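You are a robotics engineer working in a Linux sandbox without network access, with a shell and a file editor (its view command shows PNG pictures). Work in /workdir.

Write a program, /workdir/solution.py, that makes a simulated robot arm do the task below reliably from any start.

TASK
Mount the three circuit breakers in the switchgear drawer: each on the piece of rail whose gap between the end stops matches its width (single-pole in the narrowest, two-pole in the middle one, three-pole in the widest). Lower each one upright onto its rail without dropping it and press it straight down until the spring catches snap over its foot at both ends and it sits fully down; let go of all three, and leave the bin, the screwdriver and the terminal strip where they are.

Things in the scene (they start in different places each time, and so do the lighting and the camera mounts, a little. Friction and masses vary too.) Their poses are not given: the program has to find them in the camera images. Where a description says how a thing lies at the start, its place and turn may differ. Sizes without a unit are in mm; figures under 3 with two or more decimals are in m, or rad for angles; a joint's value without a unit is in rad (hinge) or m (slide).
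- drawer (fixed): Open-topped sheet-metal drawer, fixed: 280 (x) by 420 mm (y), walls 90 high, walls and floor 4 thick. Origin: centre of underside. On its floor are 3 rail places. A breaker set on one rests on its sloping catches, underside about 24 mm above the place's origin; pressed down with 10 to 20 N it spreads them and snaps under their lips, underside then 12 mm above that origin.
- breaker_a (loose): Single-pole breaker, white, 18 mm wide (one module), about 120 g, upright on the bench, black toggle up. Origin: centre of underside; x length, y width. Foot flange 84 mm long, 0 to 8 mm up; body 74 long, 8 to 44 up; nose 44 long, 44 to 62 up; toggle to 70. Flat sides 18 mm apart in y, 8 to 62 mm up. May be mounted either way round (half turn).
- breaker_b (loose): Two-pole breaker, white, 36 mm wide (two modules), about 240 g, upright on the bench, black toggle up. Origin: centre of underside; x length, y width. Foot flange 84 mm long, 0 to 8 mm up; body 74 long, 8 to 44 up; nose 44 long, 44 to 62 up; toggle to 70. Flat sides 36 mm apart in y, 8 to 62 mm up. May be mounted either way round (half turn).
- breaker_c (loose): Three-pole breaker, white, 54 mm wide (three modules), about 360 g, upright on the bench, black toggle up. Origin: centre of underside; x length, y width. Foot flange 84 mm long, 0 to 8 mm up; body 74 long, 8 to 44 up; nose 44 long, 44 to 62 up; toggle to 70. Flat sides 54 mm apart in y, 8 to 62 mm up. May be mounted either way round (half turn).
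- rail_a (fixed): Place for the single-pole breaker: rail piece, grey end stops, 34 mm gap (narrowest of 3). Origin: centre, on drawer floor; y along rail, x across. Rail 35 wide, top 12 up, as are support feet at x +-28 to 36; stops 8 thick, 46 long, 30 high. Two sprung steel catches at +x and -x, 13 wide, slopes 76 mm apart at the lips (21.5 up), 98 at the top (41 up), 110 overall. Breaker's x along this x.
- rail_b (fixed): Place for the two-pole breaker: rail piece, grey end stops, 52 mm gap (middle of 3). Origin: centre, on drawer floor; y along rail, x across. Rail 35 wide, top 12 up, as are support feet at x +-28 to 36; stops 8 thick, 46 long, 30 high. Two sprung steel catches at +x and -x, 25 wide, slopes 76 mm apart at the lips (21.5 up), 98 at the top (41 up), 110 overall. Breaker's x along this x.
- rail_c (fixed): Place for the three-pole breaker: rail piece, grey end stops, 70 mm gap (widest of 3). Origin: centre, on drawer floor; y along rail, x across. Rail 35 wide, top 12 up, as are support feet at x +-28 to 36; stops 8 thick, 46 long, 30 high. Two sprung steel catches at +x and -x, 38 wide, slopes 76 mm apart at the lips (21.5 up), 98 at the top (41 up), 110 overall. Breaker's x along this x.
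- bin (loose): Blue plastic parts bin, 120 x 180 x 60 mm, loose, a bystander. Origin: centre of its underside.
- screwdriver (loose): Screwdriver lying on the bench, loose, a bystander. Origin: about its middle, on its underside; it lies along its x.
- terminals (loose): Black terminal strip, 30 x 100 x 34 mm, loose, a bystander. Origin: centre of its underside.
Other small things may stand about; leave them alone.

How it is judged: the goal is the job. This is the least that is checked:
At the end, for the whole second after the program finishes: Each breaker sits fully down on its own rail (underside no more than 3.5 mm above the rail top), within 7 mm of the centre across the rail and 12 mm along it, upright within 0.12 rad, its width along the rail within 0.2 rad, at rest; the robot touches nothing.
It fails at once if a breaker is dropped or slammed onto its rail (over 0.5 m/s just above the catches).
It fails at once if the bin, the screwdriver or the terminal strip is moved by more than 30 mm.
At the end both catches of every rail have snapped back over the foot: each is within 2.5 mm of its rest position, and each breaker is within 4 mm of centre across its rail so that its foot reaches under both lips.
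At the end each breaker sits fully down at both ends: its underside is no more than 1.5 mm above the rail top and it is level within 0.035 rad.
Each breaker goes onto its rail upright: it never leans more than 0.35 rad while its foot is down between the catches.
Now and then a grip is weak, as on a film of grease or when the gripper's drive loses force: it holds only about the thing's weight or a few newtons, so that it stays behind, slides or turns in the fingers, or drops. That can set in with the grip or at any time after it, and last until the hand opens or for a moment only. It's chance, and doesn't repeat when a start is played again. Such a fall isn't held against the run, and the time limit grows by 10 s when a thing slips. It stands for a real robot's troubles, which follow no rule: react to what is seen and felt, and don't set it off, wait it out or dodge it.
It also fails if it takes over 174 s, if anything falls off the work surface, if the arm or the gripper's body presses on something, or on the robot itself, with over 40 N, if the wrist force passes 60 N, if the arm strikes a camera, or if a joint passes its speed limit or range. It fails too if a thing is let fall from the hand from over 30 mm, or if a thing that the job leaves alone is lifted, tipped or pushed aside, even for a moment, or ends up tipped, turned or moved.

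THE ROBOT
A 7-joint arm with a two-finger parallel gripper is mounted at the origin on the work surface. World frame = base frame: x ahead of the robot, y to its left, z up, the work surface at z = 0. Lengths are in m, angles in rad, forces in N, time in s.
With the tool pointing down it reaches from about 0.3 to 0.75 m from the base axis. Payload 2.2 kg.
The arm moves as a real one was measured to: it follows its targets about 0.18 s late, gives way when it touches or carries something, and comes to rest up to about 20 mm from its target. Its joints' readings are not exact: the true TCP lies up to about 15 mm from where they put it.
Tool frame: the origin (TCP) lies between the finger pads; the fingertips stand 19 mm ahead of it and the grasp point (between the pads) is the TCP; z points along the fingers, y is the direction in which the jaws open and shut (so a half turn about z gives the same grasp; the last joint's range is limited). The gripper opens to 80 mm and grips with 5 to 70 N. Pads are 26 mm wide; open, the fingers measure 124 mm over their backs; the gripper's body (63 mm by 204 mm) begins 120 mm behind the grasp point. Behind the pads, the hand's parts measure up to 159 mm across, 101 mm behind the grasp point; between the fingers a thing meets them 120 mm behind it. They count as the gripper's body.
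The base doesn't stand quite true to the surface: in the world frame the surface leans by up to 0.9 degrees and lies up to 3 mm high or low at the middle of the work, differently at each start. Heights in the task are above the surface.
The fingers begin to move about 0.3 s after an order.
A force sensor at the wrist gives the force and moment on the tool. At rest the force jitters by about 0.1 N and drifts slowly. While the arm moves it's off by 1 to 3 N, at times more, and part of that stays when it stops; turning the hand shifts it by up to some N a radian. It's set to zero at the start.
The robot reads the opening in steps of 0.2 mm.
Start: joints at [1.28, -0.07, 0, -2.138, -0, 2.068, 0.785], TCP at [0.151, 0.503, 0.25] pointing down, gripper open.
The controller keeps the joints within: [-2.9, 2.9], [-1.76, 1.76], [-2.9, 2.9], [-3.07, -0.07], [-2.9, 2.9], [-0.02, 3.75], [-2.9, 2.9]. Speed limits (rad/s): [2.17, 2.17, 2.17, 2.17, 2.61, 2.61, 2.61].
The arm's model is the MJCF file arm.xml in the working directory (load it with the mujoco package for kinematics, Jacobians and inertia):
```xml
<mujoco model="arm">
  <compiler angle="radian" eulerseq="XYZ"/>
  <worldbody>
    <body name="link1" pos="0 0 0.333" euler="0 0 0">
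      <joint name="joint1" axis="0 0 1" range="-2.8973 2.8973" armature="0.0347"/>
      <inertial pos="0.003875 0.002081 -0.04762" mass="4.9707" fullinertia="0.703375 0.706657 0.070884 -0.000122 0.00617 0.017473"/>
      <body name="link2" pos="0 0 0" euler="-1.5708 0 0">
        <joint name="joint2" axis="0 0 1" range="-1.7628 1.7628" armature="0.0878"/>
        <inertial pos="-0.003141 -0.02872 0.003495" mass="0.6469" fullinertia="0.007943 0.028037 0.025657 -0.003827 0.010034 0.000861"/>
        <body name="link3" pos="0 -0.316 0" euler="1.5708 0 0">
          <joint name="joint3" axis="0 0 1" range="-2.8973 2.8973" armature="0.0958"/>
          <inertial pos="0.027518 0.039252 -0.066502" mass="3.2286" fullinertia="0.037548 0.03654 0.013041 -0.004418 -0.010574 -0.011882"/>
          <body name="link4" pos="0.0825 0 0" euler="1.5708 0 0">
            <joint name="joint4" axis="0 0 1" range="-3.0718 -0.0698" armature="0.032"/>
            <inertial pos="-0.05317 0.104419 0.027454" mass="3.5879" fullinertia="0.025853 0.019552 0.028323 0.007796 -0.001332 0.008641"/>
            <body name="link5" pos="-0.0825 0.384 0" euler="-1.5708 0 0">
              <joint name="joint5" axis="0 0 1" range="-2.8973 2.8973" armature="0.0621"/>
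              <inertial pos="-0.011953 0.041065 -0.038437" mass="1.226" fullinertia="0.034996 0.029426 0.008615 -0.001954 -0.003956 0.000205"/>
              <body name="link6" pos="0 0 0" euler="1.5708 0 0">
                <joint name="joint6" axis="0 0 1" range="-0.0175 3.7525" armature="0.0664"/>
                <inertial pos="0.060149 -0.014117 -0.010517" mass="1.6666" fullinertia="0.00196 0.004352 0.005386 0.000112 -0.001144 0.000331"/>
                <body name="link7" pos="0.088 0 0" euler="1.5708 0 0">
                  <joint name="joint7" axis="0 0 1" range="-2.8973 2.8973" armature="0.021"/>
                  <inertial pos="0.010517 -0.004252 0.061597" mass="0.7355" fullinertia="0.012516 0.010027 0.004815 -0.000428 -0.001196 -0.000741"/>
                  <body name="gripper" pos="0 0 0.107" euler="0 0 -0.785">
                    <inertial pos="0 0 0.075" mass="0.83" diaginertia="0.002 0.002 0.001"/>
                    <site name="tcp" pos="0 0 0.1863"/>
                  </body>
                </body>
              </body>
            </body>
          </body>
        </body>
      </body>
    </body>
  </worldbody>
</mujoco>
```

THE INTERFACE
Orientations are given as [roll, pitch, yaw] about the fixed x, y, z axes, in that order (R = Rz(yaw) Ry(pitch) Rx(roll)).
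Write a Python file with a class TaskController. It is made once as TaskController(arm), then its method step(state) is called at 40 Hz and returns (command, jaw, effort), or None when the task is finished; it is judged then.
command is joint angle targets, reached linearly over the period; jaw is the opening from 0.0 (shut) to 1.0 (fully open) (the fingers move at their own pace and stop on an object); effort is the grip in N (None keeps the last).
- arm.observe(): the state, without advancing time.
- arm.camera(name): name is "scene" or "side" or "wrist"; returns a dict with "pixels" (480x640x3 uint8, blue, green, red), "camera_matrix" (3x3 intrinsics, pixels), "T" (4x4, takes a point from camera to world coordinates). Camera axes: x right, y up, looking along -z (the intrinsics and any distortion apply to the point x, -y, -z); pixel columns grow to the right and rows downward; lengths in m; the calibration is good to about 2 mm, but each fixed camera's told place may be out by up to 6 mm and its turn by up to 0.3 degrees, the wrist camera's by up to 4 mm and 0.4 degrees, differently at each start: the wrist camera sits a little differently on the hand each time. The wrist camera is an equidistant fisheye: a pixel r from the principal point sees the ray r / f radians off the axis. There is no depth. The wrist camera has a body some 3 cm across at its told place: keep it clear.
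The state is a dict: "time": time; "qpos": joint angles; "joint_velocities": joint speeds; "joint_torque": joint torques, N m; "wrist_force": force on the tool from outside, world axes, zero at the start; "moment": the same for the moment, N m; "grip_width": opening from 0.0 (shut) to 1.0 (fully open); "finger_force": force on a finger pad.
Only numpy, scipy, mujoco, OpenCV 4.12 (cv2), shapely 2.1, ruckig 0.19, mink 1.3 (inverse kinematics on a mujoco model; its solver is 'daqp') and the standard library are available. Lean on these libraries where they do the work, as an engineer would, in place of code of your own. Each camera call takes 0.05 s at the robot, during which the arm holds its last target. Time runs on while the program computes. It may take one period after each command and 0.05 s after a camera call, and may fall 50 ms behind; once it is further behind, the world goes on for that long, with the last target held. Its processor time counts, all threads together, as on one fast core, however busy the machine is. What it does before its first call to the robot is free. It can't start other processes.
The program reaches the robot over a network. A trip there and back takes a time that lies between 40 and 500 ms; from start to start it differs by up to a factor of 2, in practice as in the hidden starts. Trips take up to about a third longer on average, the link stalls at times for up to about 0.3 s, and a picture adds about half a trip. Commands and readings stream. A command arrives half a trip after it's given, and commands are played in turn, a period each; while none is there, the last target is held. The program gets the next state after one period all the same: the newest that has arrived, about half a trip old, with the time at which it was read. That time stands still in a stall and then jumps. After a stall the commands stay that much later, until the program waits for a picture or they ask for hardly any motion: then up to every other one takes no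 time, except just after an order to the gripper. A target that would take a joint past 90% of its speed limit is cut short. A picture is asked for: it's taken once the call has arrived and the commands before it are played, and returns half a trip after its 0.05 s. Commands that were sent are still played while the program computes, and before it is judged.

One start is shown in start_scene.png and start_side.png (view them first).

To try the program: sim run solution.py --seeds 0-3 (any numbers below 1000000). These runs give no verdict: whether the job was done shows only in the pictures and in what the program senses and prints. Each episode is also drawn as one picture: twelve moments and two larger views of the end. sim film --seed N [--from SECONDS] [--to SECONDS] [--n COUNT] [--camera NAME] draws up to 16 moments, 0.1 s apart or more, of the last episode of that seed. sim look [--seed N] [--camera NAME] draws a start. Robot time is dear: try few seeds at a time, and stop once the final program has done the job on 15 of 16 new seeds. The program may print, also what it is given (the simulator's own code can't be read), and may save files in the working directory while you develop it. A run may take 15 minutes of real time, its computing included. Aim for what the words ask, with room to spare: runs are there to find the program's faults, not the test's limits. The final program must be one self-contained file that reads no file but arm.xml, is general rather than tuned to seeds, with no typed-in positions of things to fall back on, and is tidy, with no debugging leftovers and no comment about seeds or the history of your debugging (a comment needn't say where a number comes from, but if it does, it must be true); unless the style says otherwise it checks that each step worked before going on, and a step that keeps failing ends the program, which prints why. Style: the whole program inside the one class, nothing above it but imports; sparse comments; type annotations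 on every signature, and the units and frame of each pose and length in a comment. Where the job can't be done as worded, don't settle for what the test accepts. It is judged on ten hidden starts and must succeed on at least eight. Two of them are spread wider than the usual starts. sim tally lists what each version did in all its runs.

View /workdir/start_scene.png

View /workdir/start_side.png

```bash
cd /workdir; ls -la; sim --help; sim run --help; sim look --help; sim film --help; nproc; python -V
```

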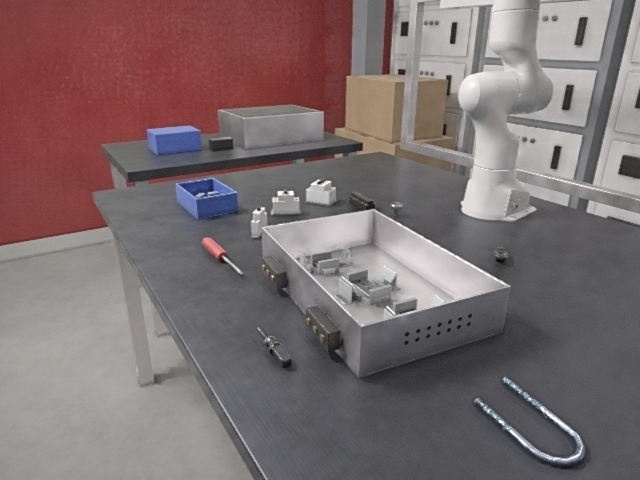

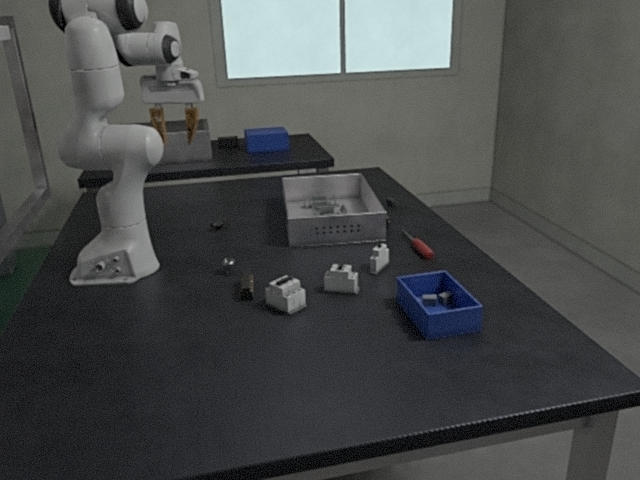

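```text
total 844
drwxr-xr-x  3 agent agent   4096 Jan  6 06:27 .
drwxr-xr-x 23 root  root    4096 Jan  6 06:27 ..
-rw-r--r--  1 agent agent   2540 Jan  1  1970 arm.xml
drwxr-xr-x  2 agent agent   4096 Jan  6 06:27 pics
-rw-r--r--  1 agent agent 391557 Jan  1  1970 start_scene.png
-rw-r--r--  1 agent agent 452917 Jan  1  1970 start_side.png
usage: sim [-h] {run,look,film,tally} ...

positional arguments:
  {run,look,film,tally}

options:
  -h, --help            show this help message and exit
usage: sim run [-h] [--seeds SEEDS] [--film] program

positional arguments:
  program

options:
  -h, --help     show this help message and exit
  --seeds SEEDS
  --film
usage: sim look [-h] [--seed SEED] [--camera CAMERA]

options:
  -h, --help       show this help message and exit
  --seed SEED
  --camera CAMERA
usage: sim film [-h] [--seed SEED] [--from START] [--to STOP] [--n N]
                [--camera CAMERA]

options:
  -h, --help       show this help message and exit
  --seed SEED
  --from START
  --to STOP
  --n N
  --camera CAMERA
4
Python 3.13.15
```

```bash
cd /workdir; for s in 1 2 3 4 5 6; do sim look --seed $s; done; sim look --seed 1 --camera wrist; ls -la pics; sim tally
```

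```text
picture: /workdir/pics/look_1.png
picture: /workdir/pics/look_2.png
picture: /workdir/pics/look_3.png
picture: /workdir/pics/look_4.png
picture: /workdir/pics/look_5.png
picture: /workdir/pics/look_6.png
picture: /workdir/pics/look_7.png
total 2660
drwxr-xr-x 2 agent agent   4096 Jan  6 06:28 .
drwxr-xr-x 3 agent agent   4096 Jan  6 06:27 ..
-rw-r--r-- 1 agent agent 376732 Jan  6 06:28 look_1.png
-rw-r--r-- 1 agent agent 376400 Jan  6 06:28 look_2.png
-rw-r--r-- 1 agent agent 388108 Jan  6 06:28 look_3.png
-rw-r--r-- 1 agent agent 383778 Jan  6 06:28 look_4.png
-rw-r--r-- 1 agent agent 397802 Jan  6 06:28 look_5.png
-rw-r--r-- 1 agent agent 395037 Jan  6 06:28 look_6.png
-rw-r--r-- 1 agent agent 385346 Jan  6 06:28 look_7.png
no runs yet
```

```bash
cd /workdir; python -c "
import cv2,numpy as np
im=[cv2.imread(f'pics/look_{i}.png') for i in range(1,7)]
cv2.imwrite('m.png',np.vstack([np.hstack(im[:3]),np.hstack(im[3:])]))"
```

View /workdir/m.png

View /workdir/pics/look_7.png

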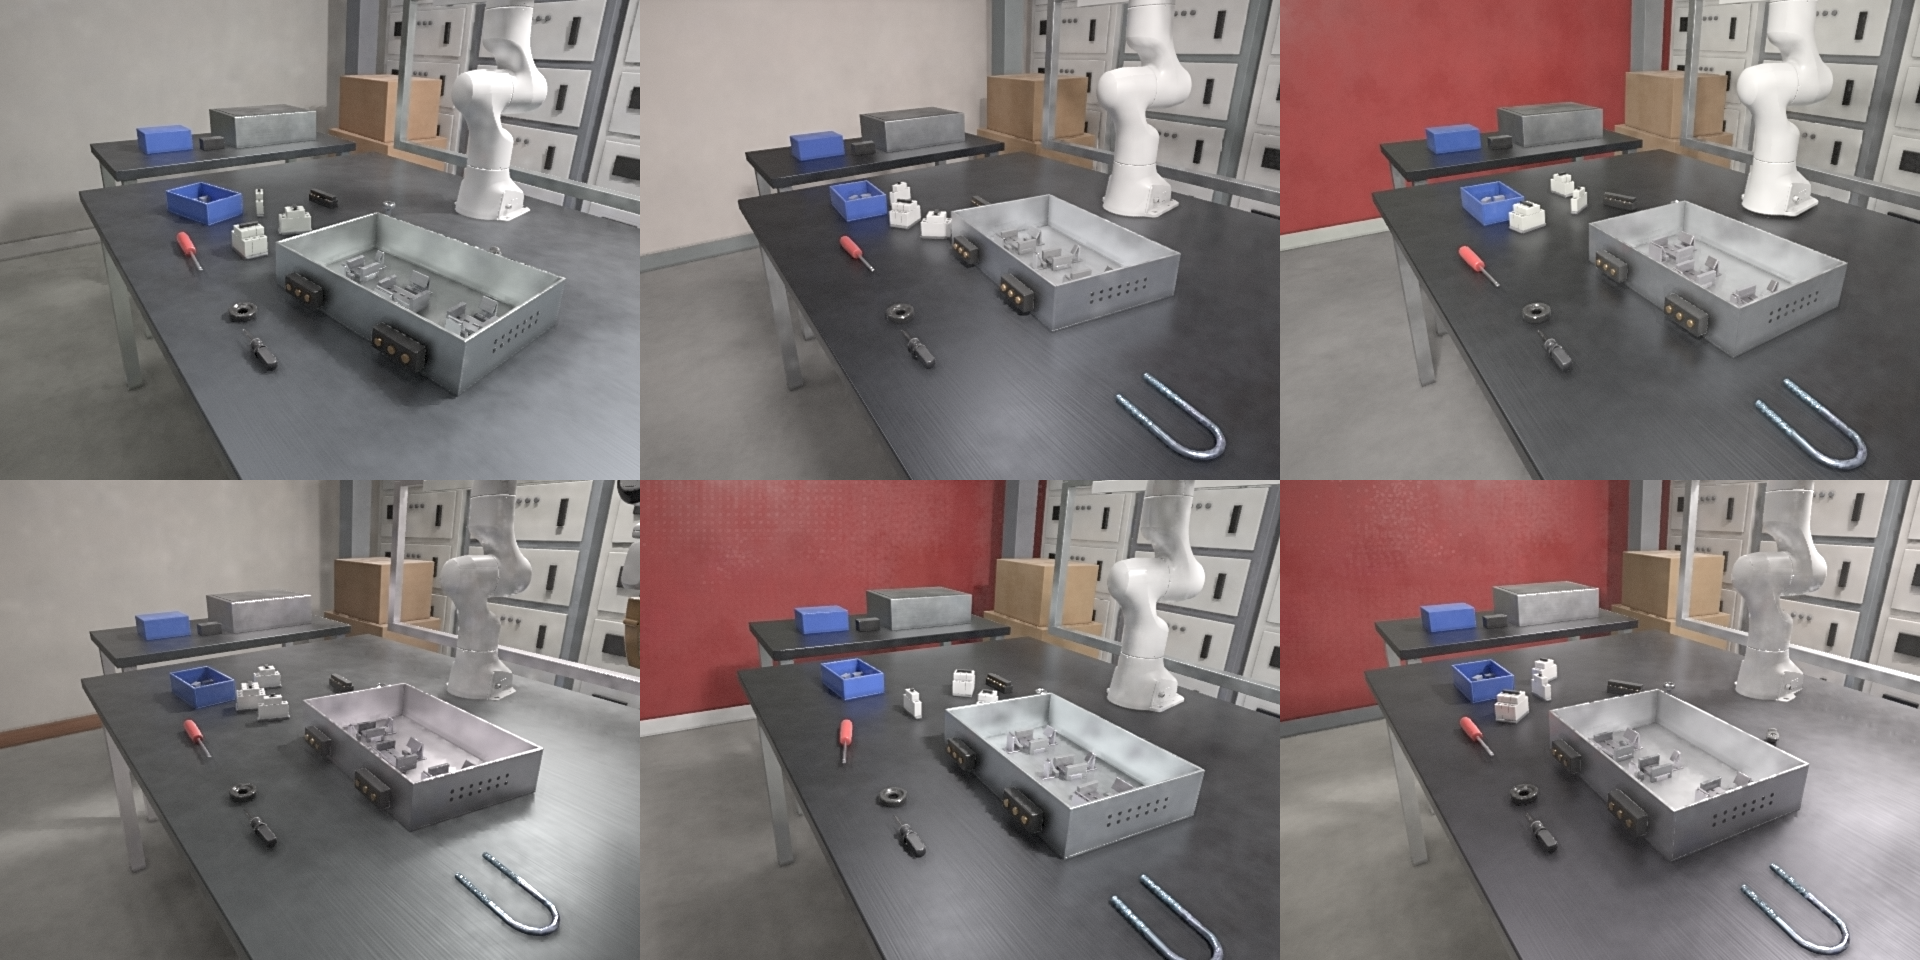

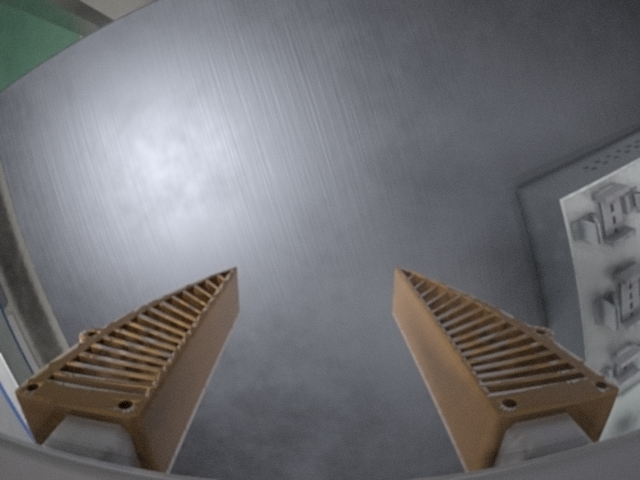

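```bash
mkdir -p /workdir/dev /workdir/data; cd /workdir; cat > dev/survey.py <<'EOF'
import numpy as np, mujoco, pickle, time, os
from scipy.spatial.transform import Rotation as Rot
class TaskController:
    def __init__(s, arm):
        s.arm=arm; s.m=mujoco.MjModel.from_xml_path('arm.xml'); s.d=mujoco.MjData(s.m)
        s.log=[]; s.pics=[]; s.g=s.run(); s.jaw=1.0
    def fk(s,q):
        s.d.qpos[:]=q; mujoco.mj_kinematics(s.m,s.d); mujoco.mj_comPos(s.m,s.d)
        return s.d.site_xpos[0].copy(), s.d.site_xmat[0].reshape(3,3).copy()
    def ik(s,p,R,q):
        q=q.copy()
        for i in range(50):
            P,Q=s.fk(q); e=np.r_[p-P,Rot.from_matrix(R@Q.T).as_rotvec()]
            J=np.zeros((6,7)); mujoco.mj_jacSite(s.m,s.d,J[:3],J[3:],0)
            Jp=np.linalg.pinv(J); z=np.zeros(7); z[2]=-q[2]
            q+=Jp@e*0.7+(np.eye(7)-Jp@J)@z*0.5
        return q
    def go(s,p,yaw,T):
        R=Rot.from_euler('xyz',[np.pi,0,yaw]).as_matrix()
        q1=s.ik(np.array(p),R,s.q); q0=s.q.copy(); n=int(T*40)
        for i in range(1,n+1):
            u=i/n; u=u**3*(10-15*u+6*u*u); s.q=q0+(q1-q0)*u; yield
        for i in range(40): yield
    def snap(s,names):
        for n in names:
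            t=time.time(); c=s.arm.camera(n); st=s.arm.observe()
            s.pics.append((n,c,st,s.q.copy())); 
    def run(s):
        s.q=np.array(s.st['qpos']); print(s.st)
        s.snap(['scene','side','wrist'])
        for p,yaw,T in [((0.5,0.1,0.30),0,2.5),((0.5,0.1,0.2),0,1),((0.5,0.2,0.14),0,1),((0.5,0.0,0.14),0,1.2),((0.5,-0.25,0.25),0,2),((0.5,-0.25,0.15),0,1),((0.5,-0.25,0.15),1.2,2),((0.5,-0.25,0.15),-1.2,2.5)]:
            yield from s.go(p,yaw,T); s.snap(['wrist','scene','side'])
        for j in (0.6,0.3,0.0):
            s.jaw=j
            for i in range(50): yield
            s.snap(['wrist'])
    def step(s,st):
        s.st=st
        try: next(s.g)
        except StopIteration:
            n=len(os.listdir('data')); pickle.dump((s.log,s.pics),open(f'data/sv{n}.pkl','wb')); print('saved',n); return None
        s.log.append((st,s.q.copy(),s.jaw))
        return s.q,s.jaw,20
EOF
time sim run dev/survey.py --seeds 1-2; ls data
```

```text
seed 1: ran (36.68 s, 0.05 s of it while the program computed)
  peaks (forces smoothed over 0.04 s; joint_speed as a share of its limit): {'wrist_N': 1.44, 'joint_speed': 0.68}
  printed:
    {'time': 0.0, 'qpos': array([ 1.28000152e+00, -6.48031517e-02,  1.35198848e-06, -2.13797731e+00,
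            1.80862429e-06,  2.06787869e+00,  7.84997060e-01]), 'joint_velocities': array([-0.00330597, -0.00058118,  0.00400223,  0.00286596,  0.00230835,
            0.00228393,  0.00138272]), 'joint_torque': array([ -0.40217102, -28.60589304,  -0.36256365,  23.24389215,
             0.61710085,   2.56501309,   0.08929996]), 'wrist_force': array([0., 0., 0.]), 'moment': array([ 0.00561615, -0.01284949,  0.00380165]), 'finger_force': 0.0, 'grip_width': 1.0011801242236025}
    saved 0
seed 2: ran (43.17 s)
  peaks (forces smoothed over 0.04 s; joint_speed as a share of its limit): {'wrist_N': 1.44, 'joint_speed': 0.68}
  printed:
    {'time': 0.0, 'qpos': array([ 1.28001056e+00, -6.48035033e-02,  5.73384210e-06, -2.13797708e+00,
           -5.68660171e-06,  2.06788249e+00,  7.85001663e-01]), 'joint_velocities': array([ 0.00228611,  0.00191883,  0.00230549, -0.00273591,  0.00174518,
            0.00065344,  0.00059001]), 'joint_torque': array([-7.89663580e-02, -2.90724171e+01, -1.26233857e-01,  2.30482094e+01,
            5.73692687e-01,  2.50708230e+00,  9.26163468e-03]), 'wrist_force': array([0., 0., 0.]), 'moment': array([ 0.00141441,  0.00737905, -0.00401891]), 'finger_force': 0.0, 'grip_width': 1.0011801242236025}
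    saved 1
seed 1 drawn, picture: /workdir/pics/film_2_1.png
seed 2 drawn, picture: /workdir/pics/film_2_2.png
2 run
sv0.pkl
sv1.pkl

real	0m49.124s
user	0m0.021s
sys	0m0.013s
```

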